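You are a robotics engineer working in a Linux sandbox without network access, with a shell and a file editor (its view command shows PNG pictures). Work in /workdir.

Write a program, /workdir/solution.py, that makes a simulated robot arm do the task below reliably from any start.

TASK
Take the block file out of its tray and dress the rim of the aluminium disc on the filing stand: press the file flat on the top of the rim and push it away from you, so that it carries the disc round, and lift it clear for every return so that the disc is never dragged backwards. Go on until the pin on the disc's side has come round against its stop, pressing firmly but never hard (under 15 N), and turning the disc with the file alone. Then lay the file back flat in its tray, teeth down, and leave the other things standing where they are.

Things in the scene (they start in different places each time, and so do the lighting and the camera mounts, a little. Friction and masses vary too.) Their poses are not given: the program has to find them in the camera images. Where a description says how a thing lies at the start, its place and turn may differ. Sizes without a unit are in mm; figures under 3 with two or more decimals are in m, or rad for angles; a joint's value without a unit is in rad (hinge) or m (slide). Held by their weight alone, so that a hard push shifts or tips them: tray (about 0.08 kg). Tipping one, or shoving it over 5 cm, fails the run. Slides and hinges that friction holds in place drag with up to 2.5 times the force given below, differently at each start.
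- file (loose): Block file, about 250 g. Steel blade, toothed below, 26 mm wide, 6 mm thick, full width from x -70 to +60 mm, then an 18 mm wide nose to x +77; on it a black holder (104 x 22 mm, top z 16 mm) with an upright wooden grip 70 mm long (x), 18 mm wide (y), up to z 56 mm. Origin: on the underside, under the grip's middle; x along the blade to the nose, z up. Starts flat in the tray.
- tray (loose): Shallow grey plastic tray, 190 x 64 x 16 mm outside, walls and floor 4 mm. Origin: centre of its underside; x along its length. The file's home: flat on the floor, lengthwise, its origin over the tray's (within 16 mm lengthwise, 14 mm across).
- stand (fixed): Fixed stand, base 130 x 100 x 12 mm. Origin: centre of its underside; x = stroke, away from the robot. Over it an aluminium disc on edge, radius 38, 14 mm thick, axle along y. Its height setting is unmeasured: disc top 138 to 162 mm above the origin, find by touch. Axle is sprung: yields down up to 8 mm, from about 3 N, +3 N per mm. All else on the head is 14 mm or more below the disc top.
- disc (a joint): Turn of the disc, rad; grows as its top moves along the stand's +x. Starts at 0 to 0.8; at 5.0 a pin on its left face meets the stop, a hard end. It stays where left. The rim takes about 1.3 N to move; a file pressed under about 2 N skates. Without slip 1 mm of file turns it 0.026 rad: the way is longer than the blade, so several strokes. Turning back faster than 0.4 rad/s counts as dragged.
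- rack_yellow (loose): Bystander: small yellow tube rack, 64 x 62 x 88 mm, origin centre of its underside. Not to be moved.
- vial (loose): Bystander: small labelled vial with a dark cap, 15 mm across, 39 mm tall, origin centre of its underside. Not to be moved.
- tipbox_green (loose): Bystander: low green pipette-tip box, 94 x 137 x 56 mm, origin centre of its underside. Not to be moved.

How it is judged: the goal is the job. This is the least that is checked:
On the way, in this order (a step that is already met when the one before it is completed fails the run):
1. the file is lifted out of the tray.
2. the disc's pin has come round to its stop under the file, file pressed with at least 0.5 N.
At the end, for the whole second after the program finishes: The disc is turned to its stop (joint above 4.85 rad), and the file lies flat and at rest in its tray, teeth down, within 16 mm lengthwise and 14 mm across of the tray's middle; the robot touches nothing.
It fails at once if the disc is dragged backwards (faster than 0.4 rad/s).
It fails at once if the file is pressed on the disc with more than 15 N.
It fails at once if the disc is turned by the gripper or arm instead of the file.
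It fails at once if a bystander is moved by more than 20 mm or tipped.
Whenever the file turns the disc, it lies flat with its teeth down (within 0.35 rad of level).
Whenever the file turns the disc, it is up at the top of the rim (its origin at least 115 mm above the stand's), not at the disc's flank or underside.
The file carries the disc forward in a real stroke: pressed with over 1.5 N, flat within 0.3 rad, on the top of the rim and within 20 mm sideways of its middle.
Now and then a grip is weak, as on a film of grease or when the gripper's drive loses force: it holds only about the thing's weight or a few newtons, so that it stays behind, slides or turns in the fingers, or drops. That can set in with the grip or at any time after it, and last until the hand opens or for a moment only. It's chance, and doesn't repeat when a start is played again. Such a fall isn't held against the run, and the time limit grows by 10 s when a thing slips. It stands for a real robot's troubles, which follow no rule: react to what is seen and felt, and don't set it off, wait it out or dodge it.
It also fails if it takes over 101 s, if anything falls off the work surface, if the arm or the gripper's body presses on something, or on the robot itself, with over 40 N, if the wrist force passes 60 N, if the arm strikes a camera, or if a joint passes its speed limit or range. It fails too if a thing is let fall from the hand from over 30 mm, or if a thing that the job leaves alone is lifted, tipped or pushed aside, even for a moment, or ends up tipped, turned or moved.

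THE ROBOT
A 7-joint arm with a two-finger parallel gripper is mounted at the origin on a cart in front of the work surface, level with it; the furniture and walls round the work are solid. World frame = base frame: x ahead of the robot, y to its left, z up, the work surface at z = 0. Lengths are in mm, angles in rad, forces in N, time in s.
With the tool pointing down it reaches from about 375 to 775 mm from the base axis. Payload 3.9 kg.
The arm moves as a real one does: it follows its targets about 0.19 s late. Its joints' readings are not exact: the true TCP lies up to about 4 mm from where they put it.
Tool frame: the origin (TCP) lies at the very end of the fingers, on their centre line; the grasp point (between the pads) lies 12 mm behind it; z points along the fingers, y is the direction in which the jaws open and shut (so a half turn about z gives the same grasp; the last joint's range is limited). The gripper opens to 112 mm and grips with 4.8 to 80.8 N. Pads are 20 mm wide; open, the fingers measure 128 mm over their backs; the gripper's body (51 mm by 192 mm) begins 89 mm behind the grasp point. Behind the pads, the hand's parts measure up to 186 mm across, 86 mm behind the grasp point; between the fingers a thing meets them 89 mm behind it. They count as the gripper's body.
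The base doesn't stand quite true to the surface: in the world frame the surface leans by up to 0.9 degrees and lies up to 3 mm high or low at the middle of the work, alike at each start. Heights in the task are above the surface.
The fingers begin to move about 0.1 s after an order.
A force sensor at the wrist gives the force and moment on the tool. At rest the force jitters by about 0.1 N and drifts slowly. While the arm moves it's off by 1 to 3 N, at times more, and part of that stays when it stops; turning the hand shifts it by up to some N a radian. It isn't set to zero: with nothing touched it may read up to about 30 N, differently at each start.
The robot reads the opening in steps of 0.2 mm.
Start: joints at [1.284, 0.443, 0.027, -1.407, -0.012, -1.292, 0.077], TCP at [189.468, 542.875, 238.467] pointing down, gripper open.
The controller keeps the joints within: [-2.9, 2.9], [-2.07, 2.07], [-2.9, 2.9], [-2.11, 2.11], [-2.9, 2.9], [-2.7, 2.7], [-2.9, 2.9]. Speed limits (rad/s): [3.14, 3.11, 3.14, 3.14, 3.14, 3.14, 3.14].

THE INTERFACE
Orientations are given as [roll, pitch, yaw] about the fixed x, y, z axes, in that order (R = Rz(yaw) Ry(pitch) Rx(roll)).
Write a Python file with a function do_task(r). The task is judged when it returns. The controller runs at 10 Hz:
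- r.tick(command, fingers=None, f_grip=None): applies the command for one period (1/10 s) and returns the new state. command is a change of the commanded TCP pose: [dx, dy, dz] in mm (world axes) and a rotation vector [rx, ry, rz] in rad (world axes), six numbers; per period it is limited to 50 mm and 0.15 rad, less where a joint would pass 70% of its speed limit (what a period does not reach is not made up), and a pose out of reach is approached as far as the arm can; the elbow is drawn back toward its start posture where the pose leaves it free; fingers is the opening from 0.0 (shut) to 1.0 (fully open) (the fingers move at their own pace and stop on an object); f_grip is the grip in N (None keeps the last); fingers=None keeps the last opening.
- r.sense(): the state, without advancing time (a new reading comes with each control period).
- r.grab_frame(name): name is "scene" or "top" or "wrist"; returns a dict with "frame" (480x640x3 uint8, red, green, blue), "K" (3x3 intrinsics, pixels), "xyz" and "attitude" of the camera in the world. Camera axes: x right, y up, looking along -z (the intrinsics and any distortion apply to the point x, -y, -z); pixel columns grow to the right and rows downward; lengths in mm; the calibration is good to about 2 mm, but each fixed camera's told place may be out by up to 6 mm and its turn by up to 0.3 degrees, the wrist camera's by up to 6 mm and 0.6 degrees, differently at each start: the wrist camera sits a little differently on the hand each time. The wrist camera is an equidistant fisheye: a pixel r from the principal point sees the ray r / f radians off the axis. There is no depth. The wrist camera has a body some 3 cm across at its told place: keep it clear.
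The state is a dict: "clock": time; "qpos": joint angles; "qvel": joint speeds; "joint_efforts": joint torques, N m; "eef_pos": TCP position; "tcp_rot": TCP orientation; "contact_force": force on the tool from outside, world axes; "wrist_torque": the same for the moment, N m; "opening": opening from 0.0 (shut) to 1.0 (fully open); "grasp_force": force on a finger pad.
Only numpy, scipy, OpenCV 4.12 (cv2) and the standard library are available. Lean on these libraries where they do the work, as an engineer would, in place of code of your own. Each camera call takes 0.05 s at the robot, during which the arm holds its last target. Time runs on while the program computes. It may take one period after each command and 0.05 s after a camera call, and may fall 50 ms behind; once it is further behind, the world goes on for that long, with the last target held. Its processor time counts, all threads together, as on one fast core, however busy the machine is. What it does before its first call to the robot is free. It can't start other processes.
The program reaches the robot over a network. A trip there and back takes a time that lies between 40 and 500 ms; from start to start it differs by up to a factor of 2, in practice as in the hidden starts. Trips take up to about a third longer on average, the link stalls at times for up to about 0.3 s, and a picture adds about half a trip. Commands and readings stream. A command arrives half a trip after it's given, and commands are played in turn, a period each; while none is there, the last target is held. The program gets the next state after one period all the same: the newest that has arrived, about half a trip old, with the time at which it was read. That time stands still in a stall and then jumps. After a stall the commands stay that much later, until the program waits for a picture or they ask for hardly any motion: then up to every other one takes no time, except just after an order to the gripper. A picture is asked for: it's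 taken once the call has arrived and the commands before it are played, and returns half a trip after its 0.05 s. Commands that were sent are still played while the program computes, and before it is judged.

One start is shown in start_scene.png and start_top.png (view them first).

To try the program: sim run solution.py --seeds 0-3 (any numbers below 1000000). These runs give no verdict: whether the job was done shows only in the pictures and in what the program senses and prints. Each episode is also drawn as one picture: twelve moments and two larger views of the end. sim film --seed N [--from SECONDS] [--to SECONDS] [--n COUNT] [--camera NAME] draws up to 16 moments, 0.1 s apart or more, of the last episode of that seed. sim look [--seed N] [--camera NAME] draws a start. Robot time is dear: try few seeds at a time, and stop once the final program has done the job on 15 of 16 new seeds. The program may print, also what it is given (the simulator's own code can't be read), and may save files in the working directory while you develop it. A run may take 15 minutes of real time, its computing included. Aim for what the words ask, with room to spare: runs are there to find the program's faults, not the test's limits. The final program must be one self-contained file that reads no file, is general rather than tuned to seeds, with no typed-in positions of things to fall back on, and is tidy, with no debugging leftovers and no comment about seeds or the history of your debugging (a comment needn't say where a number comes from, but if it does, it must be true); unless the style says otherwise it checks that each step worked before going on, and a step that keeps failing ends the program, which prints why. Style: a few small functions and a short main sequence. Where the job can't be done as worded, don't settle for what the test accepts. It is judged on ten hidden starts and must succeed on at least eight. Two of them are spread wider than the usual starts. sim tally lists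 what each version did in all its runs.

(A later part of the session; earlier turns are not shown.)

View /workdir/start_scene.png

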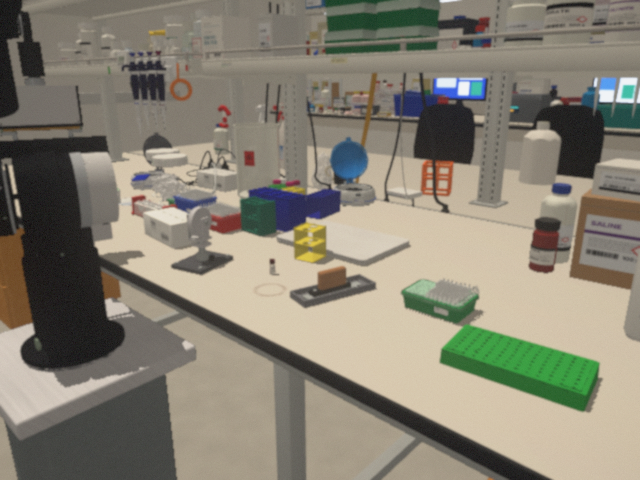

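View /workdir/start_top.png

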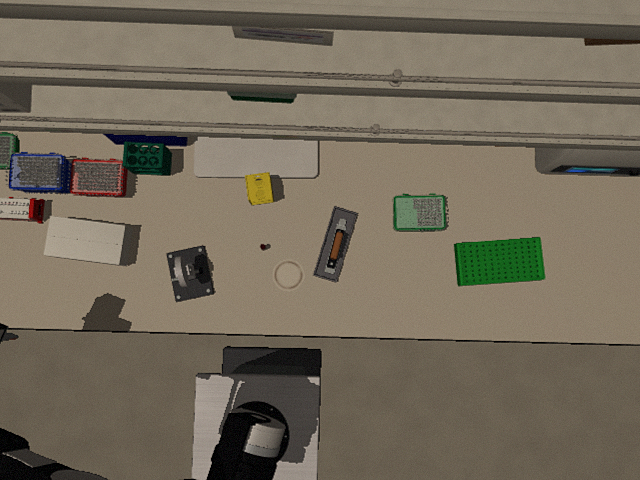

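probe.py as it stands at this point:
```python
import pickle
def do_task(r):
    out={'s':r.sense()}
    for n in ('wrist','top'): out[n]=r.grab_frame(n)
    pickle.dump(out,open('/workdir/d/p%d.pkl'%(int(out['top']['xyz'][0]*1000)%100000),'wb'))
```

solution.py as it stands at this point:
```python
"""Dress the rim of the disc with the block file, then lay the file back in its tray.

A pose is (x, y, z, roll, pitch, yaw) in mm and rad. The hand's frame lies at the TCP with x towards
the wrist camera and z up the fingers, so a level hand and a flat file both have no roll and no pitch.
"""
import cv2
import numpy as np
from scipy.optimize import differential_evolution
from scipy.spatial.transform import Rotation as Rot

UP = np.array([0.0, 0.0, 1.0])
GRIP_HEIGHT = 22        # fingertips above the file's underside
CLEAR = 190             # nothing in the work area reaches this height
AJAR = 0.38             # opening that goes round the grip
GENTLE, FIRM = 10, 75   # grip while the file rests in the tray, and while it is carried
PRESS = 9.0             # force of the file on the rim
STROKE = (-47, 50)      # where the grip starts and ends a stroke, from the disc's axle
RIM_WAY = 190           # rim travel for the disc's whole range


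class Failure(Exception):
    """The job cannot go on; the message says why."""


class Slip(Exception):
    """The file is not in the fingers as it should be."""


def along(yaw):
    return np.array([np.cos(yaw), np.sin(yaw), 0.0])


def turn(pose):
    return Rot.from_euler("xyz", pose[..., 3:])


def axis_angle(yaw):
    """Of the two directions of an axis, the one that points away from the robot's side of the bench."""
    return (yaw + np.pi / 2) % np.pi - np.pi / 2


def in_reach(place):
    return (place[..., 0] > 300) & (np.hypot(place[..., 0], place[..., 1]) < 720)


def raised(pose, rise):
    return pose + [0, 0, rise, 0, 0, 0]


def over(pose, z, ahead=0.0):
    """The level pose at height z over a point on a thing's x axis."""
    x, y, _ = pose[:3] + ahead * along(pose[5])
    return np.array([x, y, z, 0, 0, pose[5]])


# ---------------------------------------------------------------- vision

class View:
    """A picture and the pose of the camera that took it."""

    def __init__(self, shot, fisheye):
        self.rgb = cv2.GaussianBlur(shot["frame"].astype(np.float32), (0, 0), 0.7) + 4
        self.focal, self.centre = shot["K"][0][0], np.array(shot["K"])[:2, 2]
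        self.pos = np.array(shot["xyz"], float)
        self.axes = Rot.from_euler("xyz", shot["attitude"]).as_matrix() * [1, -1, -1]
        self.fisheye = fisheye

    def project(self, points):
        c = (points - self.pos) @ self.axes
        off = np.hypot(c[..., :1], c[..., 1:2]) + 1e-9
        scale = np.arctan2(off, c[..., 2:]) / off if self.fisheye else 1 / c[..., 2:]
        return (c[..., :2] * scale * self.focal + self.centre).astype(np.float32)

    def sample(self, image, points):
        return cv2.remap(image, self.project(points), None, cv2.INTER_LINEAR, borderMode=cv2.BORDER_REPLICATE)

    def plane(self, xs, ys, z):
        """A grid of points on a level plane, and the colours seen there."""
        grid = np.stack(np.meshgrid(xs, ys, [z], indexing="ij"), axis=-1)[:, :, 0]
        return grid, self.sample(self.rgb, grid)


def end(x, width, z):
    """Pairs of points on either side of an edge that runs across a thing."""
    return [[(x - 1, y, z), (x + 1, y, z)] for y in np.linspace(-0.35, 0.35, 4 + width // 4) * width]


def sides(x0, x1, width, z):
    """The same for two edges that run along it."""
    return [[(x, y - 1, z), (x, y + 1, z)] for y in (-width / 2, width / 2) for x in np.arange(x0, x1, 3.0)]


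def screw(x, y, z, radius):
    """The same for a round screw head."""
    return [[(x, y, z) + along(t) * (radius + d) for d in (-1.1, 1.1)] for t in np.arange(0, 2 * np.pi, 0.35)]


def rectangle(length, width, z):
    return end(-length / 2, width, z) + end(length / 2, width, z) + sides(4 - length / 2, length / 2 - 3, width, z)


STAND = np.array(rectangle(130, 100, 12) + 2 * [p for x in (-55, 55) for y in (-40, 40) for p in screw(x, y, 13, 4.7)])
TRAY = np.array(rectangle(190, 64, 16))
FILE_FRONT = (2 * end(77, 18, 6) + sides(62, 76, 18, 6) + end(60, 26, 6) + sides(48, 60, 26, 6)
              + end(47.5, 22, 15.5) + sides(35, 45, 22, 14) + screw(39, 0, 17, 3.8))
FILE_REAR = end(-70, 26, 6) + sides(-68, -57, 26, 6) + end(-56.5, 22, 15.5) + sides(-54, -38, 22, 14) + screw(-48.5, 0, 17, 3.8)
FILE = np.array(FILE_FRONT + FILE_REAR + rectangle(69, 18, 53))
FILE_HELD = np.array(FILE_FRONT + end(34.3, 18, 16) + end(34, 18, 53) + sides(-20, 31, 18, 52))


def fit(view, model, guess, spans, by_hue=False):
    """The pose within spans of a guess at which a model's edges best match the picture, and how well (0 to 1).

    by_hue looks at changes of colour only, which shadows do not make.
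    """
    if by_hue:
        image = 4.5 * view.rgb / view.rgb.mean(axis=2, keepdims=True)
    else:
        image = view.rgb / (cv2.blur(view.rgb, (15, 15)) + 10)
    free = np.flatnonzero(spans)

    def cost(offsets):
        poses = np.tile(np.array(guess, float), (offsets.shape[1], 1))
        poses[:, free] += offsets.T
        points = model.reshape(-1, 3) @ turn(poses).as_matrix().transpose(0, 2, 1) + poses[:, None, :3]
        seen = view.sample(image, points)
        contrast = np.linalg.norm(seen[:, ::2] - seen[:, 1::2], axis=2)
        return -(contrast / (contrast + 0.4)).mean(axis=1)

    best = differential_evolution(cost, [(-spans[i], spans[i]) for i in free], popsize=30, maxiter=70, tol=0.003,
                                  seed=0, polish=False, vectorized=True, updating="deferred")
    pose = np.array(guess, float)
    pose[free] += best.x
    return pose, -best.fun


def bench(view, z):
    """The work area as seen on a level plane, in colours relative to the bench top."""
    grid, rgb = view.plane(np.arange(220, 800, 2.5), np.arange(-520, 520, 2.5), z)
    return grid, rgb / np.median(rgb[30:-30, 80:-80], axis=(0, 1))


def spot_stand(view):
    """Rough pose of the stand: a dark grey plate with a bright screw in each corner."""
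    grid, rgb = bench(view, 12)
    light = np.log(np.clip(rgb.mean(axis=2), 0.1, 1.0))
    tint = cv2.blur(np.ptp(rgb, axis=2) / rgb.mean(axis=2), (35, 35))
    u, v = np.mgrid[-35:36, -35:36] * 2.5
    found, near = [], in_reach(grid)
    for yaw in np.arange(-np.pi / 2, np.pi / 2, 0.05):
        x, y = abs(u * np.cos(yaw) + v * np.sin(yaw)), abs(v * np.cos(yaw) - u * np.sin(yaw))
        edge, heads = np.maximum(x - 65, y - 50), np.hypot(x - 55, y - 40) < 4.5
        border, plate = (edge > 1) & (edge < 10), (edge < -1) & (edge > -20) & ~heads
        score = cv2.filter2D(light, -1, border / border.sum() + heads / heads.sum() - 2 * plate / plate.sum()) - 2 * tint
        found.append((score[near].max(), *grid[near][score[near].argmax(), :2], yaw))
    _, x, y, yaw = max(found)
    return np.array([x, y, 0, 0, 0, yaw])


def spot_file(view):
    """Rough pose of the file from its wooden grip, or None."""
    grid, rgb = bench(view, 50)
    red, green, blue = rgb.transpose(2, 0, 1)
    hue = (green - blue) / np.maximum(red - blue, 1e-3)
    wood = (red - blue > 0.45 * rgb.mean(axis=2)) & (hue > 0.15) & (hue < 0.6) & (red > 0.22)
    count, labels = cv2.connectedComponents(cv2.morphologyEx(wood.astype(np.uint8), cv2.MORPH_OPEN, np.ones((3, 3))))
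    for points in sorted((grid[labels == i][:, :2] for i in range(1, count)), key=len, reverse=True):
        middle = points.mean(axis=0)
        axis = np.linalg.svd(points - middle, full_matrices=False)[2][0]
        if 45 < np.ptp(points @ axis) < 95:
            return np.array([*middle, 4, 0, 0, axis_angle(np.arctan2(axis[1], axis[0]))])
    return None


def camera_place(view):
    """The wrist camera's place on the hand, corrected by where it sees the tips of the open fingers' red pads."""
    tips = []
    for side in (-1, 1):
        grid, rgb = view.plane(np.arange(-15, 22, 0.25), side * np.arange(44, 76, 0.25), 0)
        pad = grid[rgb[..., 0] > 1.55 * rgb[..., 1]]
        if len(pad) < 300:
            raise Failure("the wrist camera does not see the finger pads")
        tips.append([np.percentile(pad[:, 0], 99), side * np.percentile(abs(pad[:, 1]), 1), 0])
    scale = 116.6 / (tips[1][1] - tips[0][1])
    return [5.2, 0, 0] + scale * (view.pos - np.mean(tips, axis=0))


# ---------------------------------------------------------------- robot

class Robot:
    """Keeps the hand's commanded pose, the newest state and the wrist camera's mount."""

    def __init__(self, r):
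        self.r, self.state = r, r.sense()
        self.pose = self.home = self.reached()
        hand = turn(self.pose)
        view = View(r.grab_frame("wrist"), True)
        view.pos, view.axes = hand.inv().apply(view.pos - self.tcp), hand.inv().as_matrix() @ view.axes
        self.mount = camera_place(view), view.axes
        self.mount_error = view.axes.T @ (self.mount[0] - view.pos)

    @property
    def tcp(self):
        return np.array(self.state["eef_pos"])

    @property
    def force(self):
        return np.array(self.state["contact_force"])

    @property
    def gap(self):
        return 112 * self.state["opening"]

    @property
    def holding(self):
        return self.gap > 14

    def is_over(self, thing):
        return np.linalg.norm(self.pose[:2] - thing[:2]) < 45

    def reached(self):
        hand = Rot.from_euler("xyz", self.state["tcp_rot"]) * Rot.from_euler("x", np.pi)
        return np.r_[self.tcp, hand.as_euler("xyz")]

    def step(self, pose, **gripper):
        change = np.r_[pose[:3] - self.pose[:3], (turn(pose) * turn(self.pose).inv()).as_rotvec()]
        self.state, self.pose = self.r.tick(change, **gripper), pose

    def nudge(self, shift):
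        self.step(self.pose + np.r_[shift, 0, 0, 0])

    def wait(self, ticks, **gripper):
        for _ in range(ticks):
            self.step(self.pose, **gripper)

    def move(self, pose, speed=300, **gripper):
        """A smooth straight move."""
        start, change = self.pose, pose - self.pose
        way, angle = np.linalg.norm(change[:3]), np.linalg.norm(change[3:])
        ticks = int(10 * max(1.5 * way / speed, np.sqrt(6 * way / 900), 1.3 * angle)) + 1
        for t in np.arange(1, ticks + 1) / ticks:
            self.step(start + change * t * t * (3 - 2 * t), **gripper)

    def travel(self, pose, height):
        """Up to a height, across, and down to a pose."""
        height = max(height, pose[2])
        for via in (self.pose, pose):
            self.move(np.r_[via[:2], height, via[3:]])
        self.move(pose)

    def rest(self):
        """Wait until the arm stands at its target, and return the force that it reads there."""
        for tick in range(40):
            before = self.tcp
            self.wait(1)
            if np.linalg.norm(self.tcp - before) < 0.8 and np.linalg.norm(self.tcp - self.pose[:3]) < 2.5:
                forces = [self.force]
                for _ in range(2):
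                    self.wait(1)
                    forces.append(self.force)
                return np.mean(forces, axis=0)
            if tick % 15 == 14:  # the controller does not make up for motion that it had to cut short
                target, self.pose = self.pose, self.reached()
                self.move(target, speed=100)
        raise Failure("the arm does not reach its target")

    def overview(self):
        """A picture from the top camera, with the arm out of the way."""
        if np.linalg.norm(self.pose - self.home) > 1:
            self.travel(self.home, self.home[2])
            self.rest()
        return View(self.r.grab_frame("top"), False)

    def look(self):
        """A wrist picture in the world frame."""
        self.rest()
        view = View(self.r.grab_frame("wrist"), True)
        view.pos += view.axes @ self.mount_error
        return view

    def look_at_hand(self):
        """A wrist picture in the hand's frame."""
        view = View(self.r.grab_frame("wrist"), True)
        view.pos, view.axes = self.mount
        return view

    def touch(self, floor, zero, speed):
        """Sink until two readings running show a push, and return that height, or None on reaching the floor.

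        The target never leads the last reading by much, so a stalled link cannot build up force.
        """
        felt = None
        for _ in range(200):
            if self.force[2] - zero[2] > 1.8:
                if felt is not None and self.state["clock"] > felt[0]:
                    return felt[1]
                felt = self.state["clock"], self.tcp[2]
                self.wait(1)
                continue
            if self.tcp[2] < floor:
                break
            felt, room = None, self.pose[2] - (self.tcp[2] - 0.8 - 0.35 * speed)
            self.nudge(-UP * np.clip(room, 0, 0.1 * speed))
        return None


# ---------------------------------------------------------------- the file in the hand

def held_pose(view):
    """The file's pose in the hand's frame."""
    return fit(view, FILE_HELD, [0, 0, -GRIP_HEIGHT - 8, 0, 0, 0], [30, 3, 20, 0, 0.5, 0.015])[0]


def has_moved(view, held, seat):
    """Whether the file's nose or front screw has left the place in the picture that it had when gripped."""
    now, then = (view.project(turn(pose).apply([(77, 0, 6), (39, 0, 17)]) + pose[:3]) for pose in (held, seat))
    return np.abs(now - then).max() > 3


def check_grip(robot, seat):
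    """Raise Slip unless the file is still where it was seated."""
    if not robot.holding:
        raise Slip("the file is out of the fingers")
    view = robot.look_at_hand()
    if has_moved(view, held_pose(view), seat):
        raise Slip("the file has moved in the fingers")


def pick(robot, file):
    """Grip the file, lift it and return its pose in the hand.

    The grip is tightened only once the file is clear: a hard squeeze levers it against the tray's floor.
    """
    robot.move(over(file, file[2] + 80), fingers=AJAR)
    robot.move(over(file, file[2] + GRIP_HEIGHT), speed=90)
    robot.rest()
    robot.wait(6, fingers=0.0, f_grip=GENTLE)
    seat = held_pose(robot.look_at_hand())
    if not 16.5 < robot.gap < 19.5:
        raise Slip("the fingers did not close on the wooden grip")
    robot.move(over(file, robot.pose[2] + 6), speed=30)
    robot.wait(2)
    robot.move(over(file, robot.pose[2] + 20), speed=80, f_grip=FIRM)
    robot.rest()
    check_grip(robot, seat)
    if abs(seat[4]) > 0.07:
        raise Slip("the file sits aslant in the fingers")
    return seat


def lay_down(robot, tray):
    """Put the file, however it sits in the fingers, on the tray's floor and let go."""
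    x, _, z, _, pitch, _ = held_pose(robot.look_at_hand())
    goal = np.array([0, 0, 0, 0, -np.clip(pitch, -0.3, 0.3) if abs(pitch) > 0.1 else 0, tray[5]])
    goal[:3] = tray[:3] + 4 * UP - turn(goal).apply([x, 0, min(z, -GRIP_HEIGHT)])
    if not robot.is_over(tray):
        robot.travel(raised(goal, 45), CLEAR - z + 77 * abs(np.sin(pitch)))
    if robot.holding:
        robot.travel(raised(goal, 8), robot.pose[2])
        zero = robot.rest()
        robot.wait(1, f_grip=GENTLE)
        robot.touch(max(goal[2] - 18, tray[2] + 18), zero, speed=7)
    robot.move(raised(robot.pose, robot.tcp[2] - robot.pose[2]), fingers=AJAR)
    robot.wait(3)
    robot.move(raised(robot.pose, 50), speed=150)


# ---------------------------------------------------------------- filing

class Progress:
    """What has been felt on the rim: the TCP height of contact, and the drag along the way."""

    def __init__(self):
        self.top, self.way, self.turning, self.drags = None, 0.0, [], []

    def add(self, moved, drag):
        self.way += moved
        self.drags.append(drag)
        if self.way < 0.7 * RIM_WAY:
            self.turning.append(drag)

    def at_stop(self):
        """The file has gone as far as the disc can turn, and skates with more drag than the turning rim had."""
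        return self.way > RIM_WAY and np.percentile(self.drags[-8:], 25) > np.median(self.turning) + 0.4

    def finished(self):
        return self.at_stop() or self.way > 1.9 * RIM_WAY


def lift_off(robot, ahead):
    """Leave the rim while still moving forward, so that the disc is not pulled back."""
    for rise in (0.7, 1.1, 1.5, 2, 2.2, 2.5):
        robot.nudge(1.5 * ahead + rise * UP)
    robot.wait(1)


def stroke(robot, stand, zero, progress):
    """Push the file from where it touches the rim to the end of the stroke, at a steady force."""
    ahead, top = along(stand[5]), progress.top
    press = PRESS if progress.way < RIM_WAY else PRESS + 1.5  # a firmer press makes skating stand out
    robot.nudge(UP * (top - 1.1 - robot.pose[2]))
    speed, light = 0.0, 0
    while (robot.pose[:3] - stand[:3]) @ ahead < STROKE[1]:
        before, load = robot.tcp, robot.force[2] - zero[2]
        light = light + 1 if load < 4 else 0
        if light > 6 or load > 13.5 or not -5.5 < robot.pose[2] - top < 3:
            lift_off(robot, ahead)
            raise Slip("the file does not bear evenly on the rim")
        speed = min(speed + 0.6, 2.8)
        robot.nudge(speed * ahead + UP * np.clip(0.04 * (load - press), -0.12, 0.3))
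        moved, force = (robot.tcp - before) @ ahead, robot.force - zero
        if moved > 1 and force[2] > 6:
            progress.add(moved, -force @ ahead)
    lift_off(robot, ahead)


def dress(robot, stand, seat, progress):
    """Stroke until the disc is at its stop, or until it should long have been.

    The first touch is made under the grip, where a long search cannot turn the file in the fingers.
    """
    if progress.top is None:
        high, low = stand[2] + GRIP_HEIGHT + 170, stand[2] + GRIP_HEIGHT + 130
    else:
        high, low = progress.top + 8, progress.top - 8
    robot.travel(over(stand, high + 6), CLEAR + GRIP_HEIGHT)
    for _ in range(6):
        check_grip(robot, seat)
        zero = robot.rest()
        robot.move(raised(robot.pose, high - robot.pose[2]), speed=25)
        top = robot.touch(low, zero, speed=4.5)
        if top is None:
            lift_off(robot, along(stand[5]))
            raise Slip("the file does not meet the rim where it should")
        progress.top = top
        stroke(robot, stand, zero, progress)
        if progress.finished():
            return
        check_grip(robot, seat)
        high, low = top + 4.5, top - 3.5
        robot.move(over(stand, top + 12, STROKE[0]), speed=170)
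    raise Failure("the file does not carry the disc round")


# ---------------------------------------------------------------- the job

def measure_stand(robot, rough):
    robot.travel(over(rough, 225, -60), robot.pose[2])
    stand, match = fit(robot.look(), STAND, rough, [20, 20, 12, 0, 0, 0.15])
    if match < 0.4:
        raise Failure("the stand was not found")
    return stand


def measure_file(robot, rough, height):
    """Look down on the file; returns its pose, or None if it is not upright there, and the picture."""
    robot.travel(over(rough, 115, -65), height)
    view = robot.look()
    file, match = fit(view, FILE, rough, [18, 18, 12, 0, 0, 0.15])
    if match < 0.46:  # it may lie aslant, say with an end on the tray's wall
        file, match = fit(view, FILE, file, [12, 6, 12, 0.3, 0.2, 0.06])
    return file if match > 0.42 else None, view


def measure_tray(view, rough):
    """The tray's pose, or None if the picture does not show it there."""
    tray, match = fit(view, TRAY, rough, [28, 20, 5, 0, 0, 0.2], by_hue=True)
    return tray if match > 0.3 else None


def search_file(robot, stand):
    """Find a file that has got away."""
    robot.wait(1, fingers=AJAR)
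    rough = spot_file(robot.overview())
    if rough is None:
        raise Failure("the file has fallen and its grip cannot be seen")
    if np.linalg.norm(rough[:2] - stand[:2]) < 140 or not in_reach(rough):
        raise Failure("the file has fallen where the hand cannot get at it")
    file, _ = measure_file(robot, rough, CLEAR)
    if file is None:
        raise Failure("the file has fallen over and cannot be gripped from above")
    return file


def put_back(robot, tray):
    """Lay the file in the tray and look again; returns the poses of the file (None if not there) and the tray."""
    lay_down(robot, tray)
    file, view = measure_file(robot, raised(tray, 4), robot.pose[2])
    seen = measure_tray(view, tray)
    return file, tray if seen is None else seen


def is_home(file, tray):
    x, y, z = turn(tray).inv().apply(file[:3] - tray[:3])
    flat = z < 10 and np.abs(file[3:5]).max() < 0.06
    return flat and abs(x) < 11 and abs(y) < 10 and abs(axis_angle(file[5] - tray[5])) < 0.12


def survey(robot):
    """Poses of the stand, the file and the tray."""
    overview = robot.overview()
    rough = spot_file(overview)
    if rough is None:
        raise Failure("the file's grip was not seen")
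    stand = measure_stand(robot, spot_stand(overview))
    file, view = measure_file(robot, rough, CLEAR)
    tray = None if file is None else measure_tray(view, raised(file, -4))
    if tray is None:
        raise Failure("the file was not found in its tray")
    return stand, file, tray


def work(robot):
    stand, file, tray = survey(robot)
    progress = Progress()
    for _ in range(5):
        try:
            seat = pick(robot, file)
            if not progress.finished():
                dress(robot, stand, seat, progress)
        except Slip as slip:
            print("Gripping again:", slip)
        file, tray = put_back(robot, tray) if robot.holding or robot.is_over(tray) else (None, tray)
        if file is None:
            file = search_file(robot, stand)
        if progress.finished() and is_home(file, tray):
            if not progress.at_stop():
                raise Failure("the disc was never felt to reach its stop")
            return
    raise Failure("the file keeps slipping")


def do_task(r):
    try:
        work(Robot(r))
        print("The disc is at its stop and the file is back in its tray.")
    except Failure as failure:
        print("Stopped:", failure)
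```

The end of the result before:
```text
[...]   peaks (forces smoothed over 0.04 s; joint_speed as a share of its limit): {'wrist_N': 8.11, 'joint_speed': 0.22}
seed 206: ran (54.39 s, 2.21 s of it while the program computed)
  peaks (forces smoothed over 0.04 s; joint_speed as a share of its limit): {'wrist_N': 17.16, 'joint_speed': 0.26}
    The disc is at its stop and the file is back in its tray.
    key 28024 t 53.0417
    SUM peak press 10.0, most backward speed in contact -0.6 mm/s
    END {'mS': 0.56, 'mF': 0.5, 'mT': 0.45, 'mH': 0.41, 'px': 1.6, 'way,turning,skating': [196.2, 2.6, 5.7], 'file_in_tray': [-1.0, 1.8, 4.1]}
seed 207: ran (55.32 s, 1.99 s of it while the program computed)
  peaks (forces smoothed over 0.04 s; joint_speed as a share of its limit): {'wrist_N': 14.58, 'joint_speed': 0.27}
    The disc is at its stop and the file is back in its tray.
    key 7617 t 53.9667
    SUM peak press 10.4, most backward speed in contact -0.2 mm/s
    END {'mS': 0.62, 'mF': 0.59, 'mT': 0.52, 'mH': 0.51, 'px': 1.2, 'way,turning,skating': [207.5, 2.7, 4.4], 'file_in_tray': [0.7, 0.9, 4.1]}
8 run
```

```bash
cd /workdir; ls -lt d | head -10; ls -t pics | head -8; sim film --seed 201 --from 30 --to 32.8 --n 4 --camera scene; sim film --seed 205 --from 29 --to 31.4 --n 4 --camera top
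```

```text
total 354652
-rw-r--r-- 1 agent agent 12277731 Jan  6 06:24 t7617.pkl
-rw-r--r-- 1 agent agent 12271891 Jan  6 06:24 t28024.pkl
-rw-r--r-- 1 agent agent 16049696 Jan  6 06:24 t13005.pkl
-rw-r--r-- 1 agent agent 14182114 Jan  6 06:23 t35914.pkl
-rw-r--r-- 1 agent agent 12293499 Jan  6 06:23 t11822.pkl
-rw-r--r-- 1 agent agent 12273643 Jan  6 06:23 t42459.pkl
-rw-r--r-- 1 agent agent 20782617 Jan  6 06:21 t25018.pkl
-rw-r--r-- 1 agent agent 16113361 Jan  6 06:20 t42853.pkl
-rw-r--r-- 1 agent agent 16090001 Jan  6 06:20 t17239.pkl
film_71_207.png
film_71_206.png
film_71_205.png
film_71_204.png
film_71_203.png
film_71_202.png
film_71_201.png
film_71_200.png
picture: /workdir/pics/part_0_201.png
picture: /workdir/pics/part_1_205.png
```

View /workdir/pics/film_71_201.png

View /workdir/pics/film_71_205.png

View /workdir/pics/part_0_201.png

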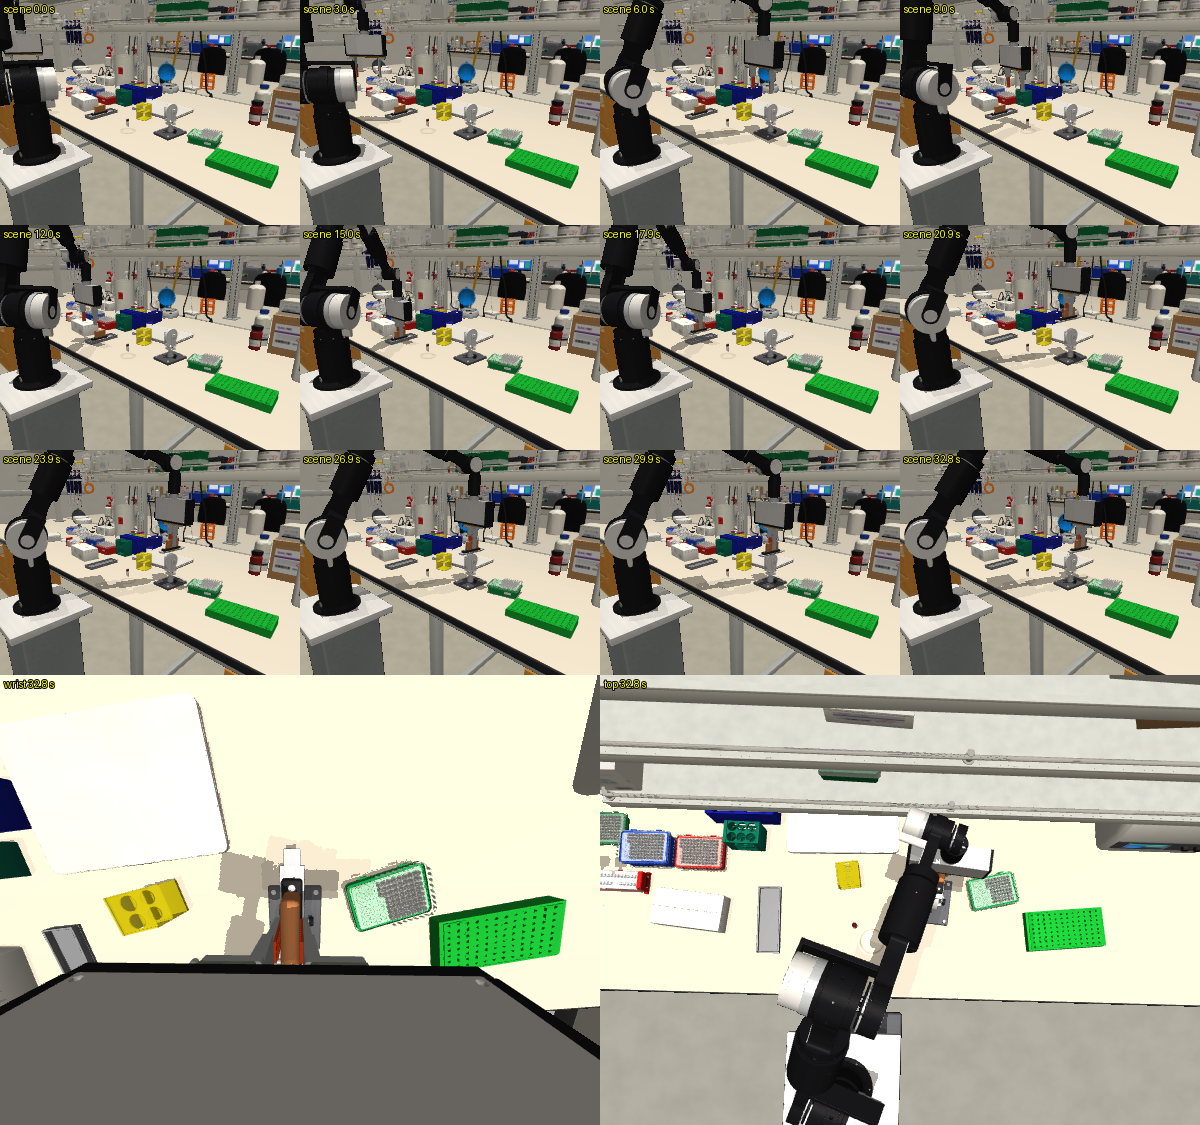

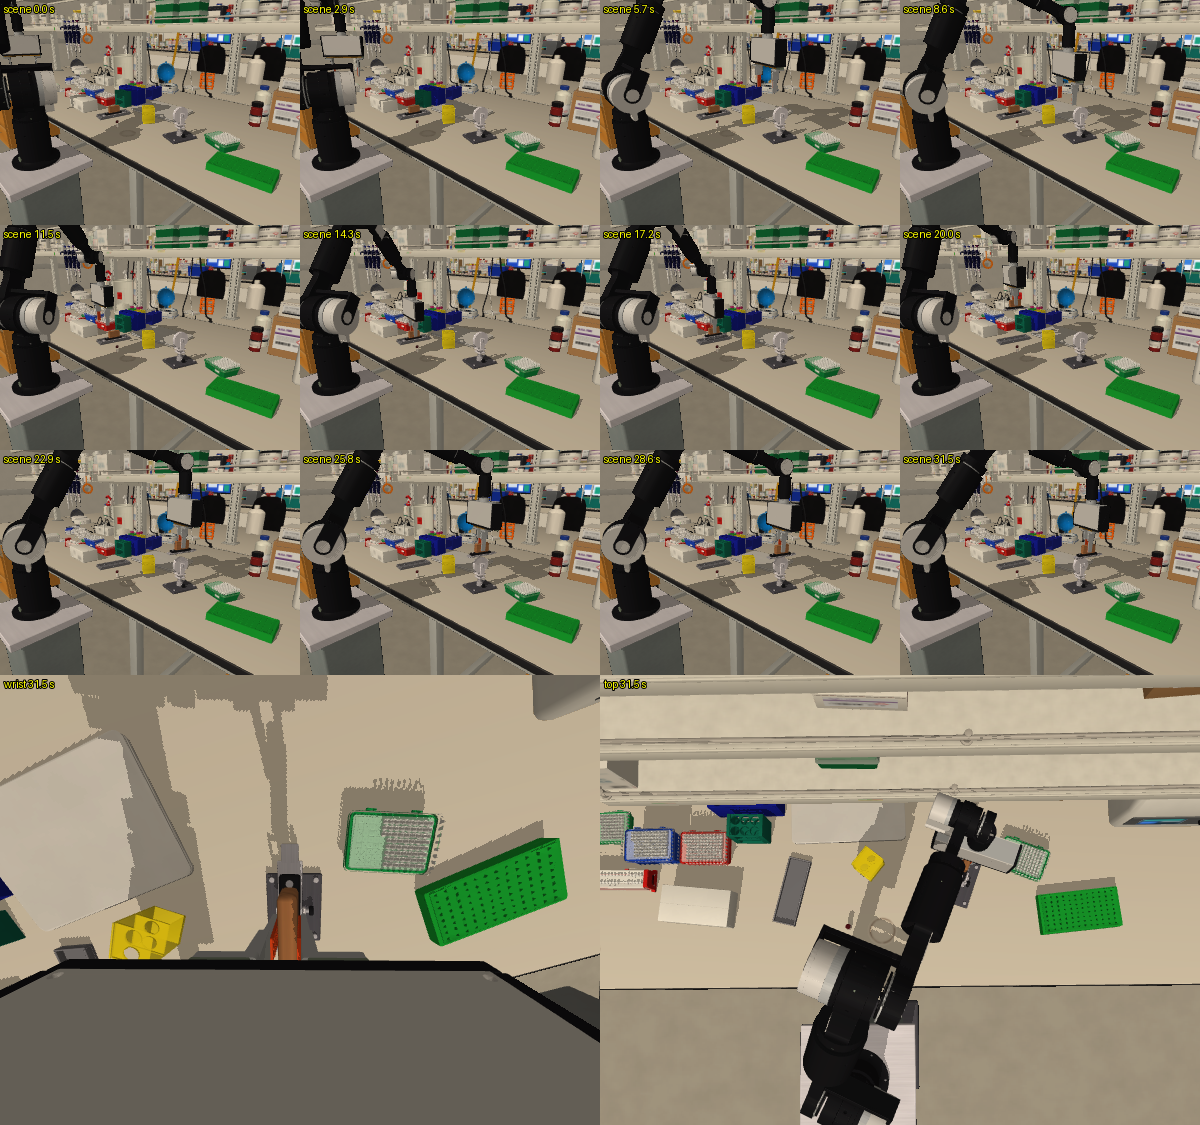

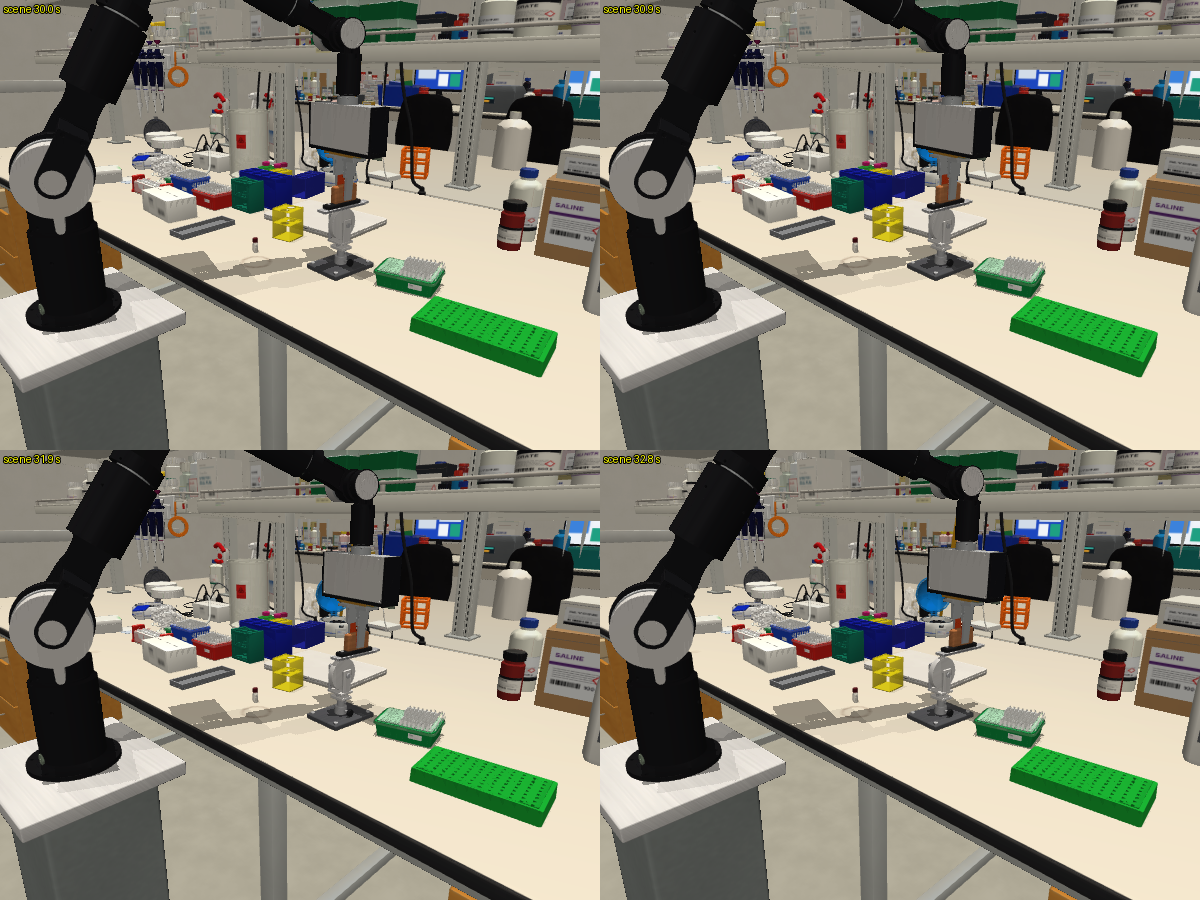

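```bash
cd /workdir; cat > kin.py <<'E'
import pickle,glob,numpy as np
from scipy.optimize import least_squares
from scipy.spatial.transform import Rotation as Rot
L=[l for f in glob.glob('d/t*.pkl') for l in pickle.load(open(f,'rb'))[1][::5]]
A=lambda k:np.array([l[k] for l in L]);P,Q,R=A('eef_pos'),A('qpos'),Rot.from_euler('xyz',A('tcp_rot'))
def res(x):
    W=P-x[0]*R.apply([0,0,1])-[0,0,x[1]]; return np.linalg.norm(W,axis=1)-np.sqrt(x[2]**2+x[3]**2+2*x[2]*x[3]*np.cos(Q[:,3]))
s=least_squares(res,[350,300,400,380]);x=s.x;print(x,np.std(s.fun));dm=np.sqrt(x[2]**2+x[3]**2+2*x[2]*x[3]*np.cos(2.11));print('min dist',dm)
for z in (26,115,170,225): print(z,'min wrist radius',np.sqrt(max(dm**2-(z+x[0]-x[1])**2,0)))
print(Q.min(0),Q.max(0))
E
python3 kin.py
```

```text
[318.96474664 221.05307265 432.56310751 432.5733888 ] 8.015061018448941
min dist 426.7093104882498
26 min wrist radius 408.32184941013827
115 min wrist radius 369.79650449272435
170 min wrist radius 332.12071690253583
225 min wrist radius 278.9424429101301
[-0.39803972 -0.04840386 -0.77047316 -2.10708504 -0.18522933 -1.2978847
 -0.68511308] [ 1.28393656  0.61177618  0.39915644 -1.28413536  0.29279353 -0.26594953
  1.08023985]
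```

```bash
cd /workdir; cat > kin.py <<'E'
import pickle,glob,numpy as np
from scipy.optimize import least_squares
from scipy.spatial.transform import Rotation as Rot
np.set_printoptions(suppress=True,precision=2,linewidth=200)
L=[l for f in glob.glob('d/t*.pkl') for l in pickle.load(open(f,'rb'))[1][::5]]
A=lambda k:np.array([l[k] for l in L]);P,Q,R=A('eef_pos'),A('qpos'),Rot.from_euler('xyz',A('tcp_rot'))
def rots(Q,sg):
    C=Rot.identity(len(Q));o=[]
    for i,a in enumerate('zyzyzyz'): C=C*Rot.from_euler(a,Q[:,i]*sg[i]);o.append(C)
    return o
import itertools
best=min((np.mean(np.linalg.norm(rots(Q[::20],s+(1,))[-1].apply([0,0,1])-R[::20].apply([0,0,1]),axis=1)),s) for s in itertools.product((1,-1),repeat=6));print(best)
sg=best[1]+(1,);o=rots(Q,sg)
M=np.concatenate([np.tile(np.eye(3)[:,2:],(len(Q),1,1))]+[o[i].as_matrix()[:,:,c] for i,c in((0,[0,1]),(2,[0,1,2]),(4,[0,1,2]),(6,[2]))],2)
x=np.linalg.lstsq(M.reshape(-1,M.shape[2]),P.ravel(),rcond=None)[0];print(x,np.std(M@x-P))
i=np.argsort(Q[:,3])[:200:10];print(np.c_[Q[i],P[i],np.hypot(P[i,0],P[i,1]),R[i].as_euler('xyz')[:,1]])
E
python3 kin.py
```

```text
(np.float64(3.7855793210763894e-16), (1, 1, 1, -1, 1, -1))
[276.63  -0.    76.4   -0.   -68.71 465.62   0.   -46.3  386.9  351.41] 2.2174803651889244e-12
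[[   0.61    0.51   -0.31   -2.11    0.09   -0.28    0.36  483.98   92.6    32.95  492.76   -0.29]
 [   0.6     0.49   -0.3    -2.11    0.05   -0.28    0.39  489.55   94.74   43.9   498.64   -0.31]
 [   0.57    0.1    -0.03   -2.08   -0.     -0.95    0.5   332.13  152.75  166.35  365.57   -0.01]
 [   0.74    0.3    -0.27   -2.06    0.11   -0.79    0.37  353.22  156.16  104.11  386.2    -0.  ]
 [   0.24    0.3    -0.4    -2.05    0.16   -0.82   -0.03  368.26  -75.55  115.93  375.93   -0.  ]
 [  -0.18    0.47   -0.15   -2.04    0.11   -0.64   -0.38  394.4  -160.27   34.41  425.73   -0.  ]
 [   0.46    0.48   -0.07   -2.04    0.05   -0.62    0.12  414.84  138.43   25.05  437.33   -0.  ]
 [  -0.08    0.49   -0.2    -2.03    0.18   -0.61   -0.48  410.59 -134.08   29.03  431.93   -0.02]
 [  -0.07    0.47   -0.21   -2.02    0.17   -0.64   -0.47  410.4  -134.1    39.01  431.75   -0.02]
 [   0.08    0.36   -0.45   -2.02    0.21   -0.81   -0.6   358.87 -147.45  105.13  387.98    0.  ]
 [   0.58    0.51   -0.21   -2.01    0.18   -0.63   -0.01  408.27  140.07   25.49  431.63   -0.  ]
 [   0.42    0.29   -0.09   -2.01    0.03   -0.84    0.39  402.63  100.35  114.53  414.95    0.  ]
 [  -0.06    0.43   -0.22   -2.01    0.16   -0.69   -0.45  410.33 -134.29   61.31  431.75   -0.02]
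 [  -0.23    0.31   -0.23   -2.      0.1    -0.84   -0.48  354.63 -201.55  116.16  407.9    -0.  ]
 [   0.6     0.47   -0.23   -2.      0.16   -0.7     0.    408.11  140.07   51.24  431.47   -0.  ]
 [   0.25    0.51   -0.1    -1.99    0.08   -0.64    0.29  448.35   39.26   25.9   450.07   -0.  ]
 [   0.41    0.17   -0.11   -1.99    0.02   -0.98    1.04  384.09   81.77  170.72  392.7    -0.  ]
 [   0.4     0.16   -0.09   -1.99    0.01   -1.      1.05  383.4    81.4   176.48  391.95   -0.  ]
 [   0.03    0.55   -0.34   -1.98    0.29   -0.66   -0.62  406.97 -137.42   28.6   429.54   -0.  ]
 [   0.11    0.54   -0.29   -1.98    0.25   -0.65   -0.14  427.57  -89.08   27.41  436.75   -0.  ]]
```

```bash
cd /workdir; cat > probe_tail.py <<'E'
def do_task(r):
    rb=Robot(r)
    for y,z in ((330,200),(150,200),(0,200),(-150,200),(-330,200),(-330,225),(-150,225)):
        rb.travel(np.array([540.,y,z,0,0,0]),225); rb.rest(); rb.wait(5); E=[]
        for i in range(110):
            rb.nudge(np.array([1.,0,0])); E.append(np.array(rb.state['joint_efforts'])[:4])
            if i>14 and np.abs(E[-1]-2*E[-3]+E[-5]).max()>2.2 and np.abs(E[-1]-E[-3]).max()>2.2: break
        print(y,z,'stop at',rb.tcp.round(1),i,np.round(rb.state['qpos'],2),(E[-1]-E[-4]).round(1))
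        rb.step(rb.pose-[8,0,0,0,0,0]); rb.move(np.array([540.,y,z,0,0,0]))
E
cat solution.py probe_tail.py > probe.py; sim run probe.py --seeds 201,205
```

```text
seed 201: stopped at 13.62 s: the arm or the gripper's body pressed on something with over 40 N (arm wrist2 on shelf_r0_c1) (13.62 s)
  peaks (forces smoothed over 0.04 s; joint_speed as a share of its limit): {'wrist_N': 0.91, 'joint_speed': 0.13}
seed 205: stopped at 13.53 s: the arm or the gripper's body pressed on something with over 40 N (arm wrist2 on shelf_r0_c1) (13.53 s)
  peaks (forces smoothed over 0.04 s; joint_speed as a share of its limit): {'wrist_N': 1.74, 'joint_speed': 0.13}
seed 201 drawn, picture: /workdir/pics/film_73_201.png
seed 205 drawn, picture: /workdir/pics/film_73_205.png
2 run
```

```bash
cd /workdir; cat > probe_tail.py <<'E'
def do_task(r):
    rb=Robot(r); key=int(r.grab_frame('top')['xyz'][0]*1000)%100000
    y,z={40878:(-340,195),40659:(-180,170),26900:(-180,205),42155:(30,190)}[key]
    rb.travel(np.array([555.,y,z,0,0,0]),225); rb.rest()
    for i in range(60):
        rb.nudge(np.array([1.5,0,0]))
        with open('/workdir/d/shelf%d.txt'%key,'w') as f: print(rb.tcp.round(1),np.round(rb.state['qpos'],2),file=f)
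E
cat solution.py probe_tail.py > probe.py; sim run probe.py --seeds 0-3 | grep seed; cat d/shelf*
```

```text
seed 0: stopped at 9.00 s: the arm or the gripper's body pressed on something with over 40 N (arm wrist1 on shelf_r0_c3) (9.0 s)
seed 1: stopped at 9.74 s: the arm or the gripper's body pressed on something with over 40 N (arm wrist1 on shelf_r0_c1) (9.74 s)
seed 2: stopped at 9.93 s: the arm or the gripper's body pressed on something with over 40 N (arm wrist1 on shelf_r0_c4) (9.93 s)
seed 3: stopped at 10.22 s: the arm or the gripper's body pressed on something with over 40 N (arm wrist2 on shelf_r0_c4) (10.22 s)
seed 0 drawn, picture: /workdir/pics/film_77_0.png
seed 1 drawn, picture: /workdir/pics/film_77_1.png
seed 2 drawn, picture: /workdir/pics/film_77_2.png
seed 3 drawn, picture: /workdir/pics/film_77_3.png
[ 607.5 -180.4  207. ] [-0.24  0.59  0.02 -1.26 -0.01 -1.29 -0.22]
[ 595.1 -180.   170.6] [-0.23  0.59 -0.   -1.35  0.   -1.2  -0.23]
[ 575.6 -340.2  195.7] [-0.48  0.67  0.01 -1.14 -0.01 -1.33 -0.47]
[620.4  30.3 190.7] [ 0.1   0.57  0.02 -1.33 -0.01 -1.24  0.12]
```

```bash
cd /workdir; cat > e6.py <<'E'
exec(open('ed.py').read())
rep('''STROKE = (-47, 50)      # where the grip starts and ends a stroke, from the disc's axle
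''','')
rep('''def raised(''','''def clear_of_shelf(place):
    """Whether a hand raised at this place keeps the wrist off the shelf. On the right its housing juts forward."""
    return place[..., 0] < np.minimum(596 + 0.12 * place[..., 1], 600)


def no_nearer(pose, radius):
    """The pose, pushed out to a radius from the base if it lies within it: the elbow folds only so far."""
    return np.r_[pose[:2] * max(1, radius / np.hypot(*pose[:2])), pose[2:]]


def raised(''')
rep("self.step(start + change * t * t * (3 - 2 * t), **gripper)","self.step(no_nearer(start + change * t * t * (3 - 2 * t), 340), **gripper)")
rep("robot.travel(over(rough, 115, -65), height)","robot.travel(no_nearer(over(rough, 115, -65), 385), height)")
rep("or not in_reach(rough):","or not in_reach(rough) or not clear_of_shelf(rough):")
rep('''def lift_off(''','''def stroke_span(stand):
    """Where the grip starts and ends a stroke, from the disc's axle: as long as the blade and the arm's room allow."""
    offsets = np.arange(-57, 57)
    places = stand[:3] + np.outer(offsets, along(stand[5]))
    free = offsets[clear_of_shelf(places) & (np.hypot(places[:, 0], places[:, 1]) > 360)]
    if len(free) < 25:
        raise Failure("the arm has no room for a stroke")
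    return max(free[0], free[-1] - 103), free[-1] - 6


def lift_off(''')
rep("robot.nudge(1.5 * ahead + rise * UP)","robot.nudge(max(2.6 - rise, 0) * ahead + rise * UP)")
rep("def stroke(robot, stand, zero, progress):","def stroke(robot, stand, finish, zero, progress):")
rep("@ ahead < STROKE[1]:","@ ahead < finish - 1:")
rep('''    robot.travel(over(stand, high + 6), CLEAR + GRIP_HEIGHT)
    for _ in range(6):''','''    start, finish = stroke_span(stand)
    robot.travel(over(stand, high + 6, np.clip(0, start, finish - 15)), CLEAR + GRIP_HEIGHT)
    for _ in range(12):''')
rep("stroke(robot, stand, zero, progress)","stroke(robot, stand, finish, zero, progress)")
rep("top + 12, STROKE[0])","top + 12, start)")
rep("The first touch is made under the grip, where","The first touch is made under the grip if there is room, where")
rep('''        score = cv2.filter2D(light, -1, border / border.sum() + heads / heads.sum() - 2 * plate / plate.sum()) - 2 * tint
''','''        pattern = border / border.sum() + heads / heads.sum() - 2 * plate / plate.sum()
        score = cv2.filter2D(light, -1, pattern) - 2 * tint
''')
rep('''FILE_REAR = end(-70, 26, 6) + sides(-68, -57, 26, 6) + end(-56.5, 22, 15.5) + sides(-54, -38, 22, 14) + screw(-48.5, 0, 17, 3.8)''','''FILE_REAR = (end(-70, 26, 6) + sides(-68, -57, 26, 6)
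             + end(-56.5, 22, 15.5) + sides(-54, -38, 22, 14) + screw(-48.5, 0, 17, 3.8))''')
save()
E
python3 e6.py; python3 - <<'E'
import pickle,numpy as np
np.set_printoptions(suppress=True,precision=1,linewidth=200)
F,L=pickle.load(open('/workdir/d/t13005.pkl','rb'));f=np.array([l['contact_force'] for l in L]);f-=f[5];i=np.linalg.norm(f,axis=1).argmax()
for l,g in zip(L[i-25:i+6],f[i-25:]): print(round(l['clock'],1),l['cmd'],l['eef_pos'],g,round(l['opening']*112,1),round(l['grasp_force'],1))
E
cat solution.py harness.py > dev.py; sim run dev.py --seeds 201,205,10,11 | grep -v -e drawn -e printed
```

```text
14.5 [466.7 172.3  51.9] [467.1 173.4  50.8] [ 0.1 -0.5 -0.3] 18.0 6.0
14.6 [466.7 172.3  51.9] [467.1 173.3  51.8] [ 0.  -0.3 -0.1] 18.0 6.0
14.7 [466.7 172.3  51.9] [467.  172.9  52.1] [-0.2  0.7  0.3] 18.0 6.0
14.8 [466.7 172.3  51.9] [467.1 172.5  52.3] [-0.2  0.8  0.1] 18.0 6.0
14.9 [466.7 172.3  51.9] [467.  172.5  52.3] [ 0.1  0.6 -0.4] 18.0 6.0
15.8 [466.7 172.3  54.7] [466.9 172.7  52.6] [ 0.7  0.8 -0.4] 18.0 6.0
15.9 [466.7 172.3  57.6] [467.  172.7  52.6] [ 0.8  0.9 -0.2] 18.0 6.0
16.0 [469.4 173.5  57.6] [466.3 172.4  53.2] [ 0.6  0.7 -0.5] 18.0 6.0
16.1 [472.1 174.7  57.6] [466.3 172.6  55.4] [ 0.9  0.2 -0.1] 17.8 6.0
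16.2 [472.1 174.7  57.6] [467.9 173.   57.8] [-1.4 -0.3 14.8] 14.4 9.2
16.3 [472.1 174.7  57.6] [470.7 173.9  59.7] [0.6 0.3 0.3] 2.4 0.0
16.4 [472.1 174.7  57.6] [472.1 174.6  60.7] [0.7 0.1 0.4] 0.5 0.0
16.5 [472.1 174.7  57.6] [472.9 175.   61.3] [0.2 0.1 0.4] 0.5 0.0
16.6 [472.1 174.7  57.6] [473.1 175.   61. ] [-0.2  0.1  0.3] 0.5 0.0
16.7 [472.1 174.7  57.6] [472.8 174.9  60.2] [-0.2  0.3  0.3] 0.5 0.0
16.8 [472.1 174.7  57.6] [472.4 174.7  59.3] [ 0.1 -0.1  0.2] 0.5 0.0
16.9 [472.1 174.7  57.6] [472.3 175.   58.9] [-0.3 -1.8  4.9] 0.5 2.4
17.0 [472.1 174.7  57.6] [472.3 175.2  59. ] [-0.4 -1.6  6.5] 0.5 3.1
17.1 [472.1 174.7  57.6] [472.3 175.   58.9] [-0.7 -1.7  6. ] 0.5 2.8
17.2 [472.1 174.7  57.6] [472.3 175.   58.9] [-0.7 -1.5  6.4] 0.5 3.0
17.3 [472.1 174.7  56.9] [472.3 175.   58.9] [-0.6 -1.7  6.9] 0.5 3.2
17.4 [472.1 174.7  56.2] [472.3 175.   58.9] [-0.7 -1.8  7.2] 0.5 3.4
17.5 [472.1 174.7  55.7] [472.3 175.   58.9] [-1.  -1.7  8. ] 0.5 3.8
17.6 [472.1 174.7  55.7] [472.3 175.   58.9] [-1.5 -2.1 10.5] 0.5 5.0
17.7 [472.1 174.7  57.3] [472.3 174.9  58.8] [-4.1 -0.8 20.5] 0.5 10.1
17.8 [472.1 174.7  58.9] [472.3 174.9  58.8] [-4.5 -0.8 22.9] 0.5 11.3
17.9 [472.1 174.7  58.9] [472.4 175.9  58.9] [-5.   5.2 22.1] 4.5 10.7
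17.9 [472.1 174.7  58.9] [472.4 175.9  58.9] [-5.   5.2 22.1] 4.5 10.7
17.9 [472.1 174.7  58.9] [472.4 175.9  58.9] [-5.   5.2 22.1] 4.5 10.7
18.2 [472.1 174.7  62.6] [472.5 176.2  59.5] [-2.2 -0.8 14.2] 39.5 6.9
18.3 [472.1 174.7  71.8] [472.5 176.2  59.4] [-1.6 -1.  10.4] 42.1 4.9
seed 201: ran (72.26 s, 2.33 s of it while the program computed)
  peaks (forces smoothed over 0.04 s; joint_speed as a share of its limit): {'wrist_N': 14.05, 'joint_speed': 0.22}
    The disc is at its stop and the file is back in its tray.
    key 8293 t 70.8417
    SUM peak press 10.3, most backward speed in contact -0.4 mm/s
    END {'mS': 0.62, 'mF': 0.55, 'mT': 0.48, 'mH': 0.58, 'px': 1.1, 'way,turning,skating': [226.4, 2.4, 4.2], 'file_in_tray': [0.9, -0.0, 1.2]}
seed 205: stopped at 101.01 s: out of time (101.01 s, 3.98 s of it while the program computed)
  peaks (forces smoothed over 0.04 s; joint_speed as a share of its limit): {'wrist_N': 14.21, 'joint_speed': 0.22}
    Gripping again: the file sits aslant in the fingers
    Gripping again: the file has moved in the fingers
    Gripping again: the file has moved in the fingers
seed 10: ran (75.62 s, 3.04 s of it while the program computed)
  peaks (forces smoothed over 0.04 s; joint_speed as a share of its limit): {'wrist_N': 15.28, 'joint_speed': 0.18}
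    Gripping again: the file has moved in the fingers
    The disc is at its stop and the file is back in its tray.
    key 29847 t 74.225
    SUM peak press 10.2, most backward speed in contact -0.3 mm/s
    END {'mS': 0.62, 'mF': 0.54, 'mT': 0.5, 'mH': 0.55, 'px': 3.6, 'way,turning,skating': [253.9, 2.6, 4.9], 'file_in_tray': [0.9, 1.1, 3.7]}
seed 11: ran (58.14 s, 2.2 s of it while the program computed)
  peaks (forces smoothed over 0.04 s; joint_speed as a share of its limit): {'wrist_N': 16.35, 'joint_speed': 0.43}
    The disc is at its stop and the file is back in its tray.
    key 18189 t 56.7917
    SUM peak press 10.2, most backward speed in contact -0.2 mm/s
    END {'mS': 0.64, 'mF': 0.61, 'mT': 0.55, 'mH': 0.55, 'px': 1.1, 'way,turning,skating': [218.7, 2.0, 5.3], 'file_in_tray': [0.7, 0.1, 5.3]}
4 run
```

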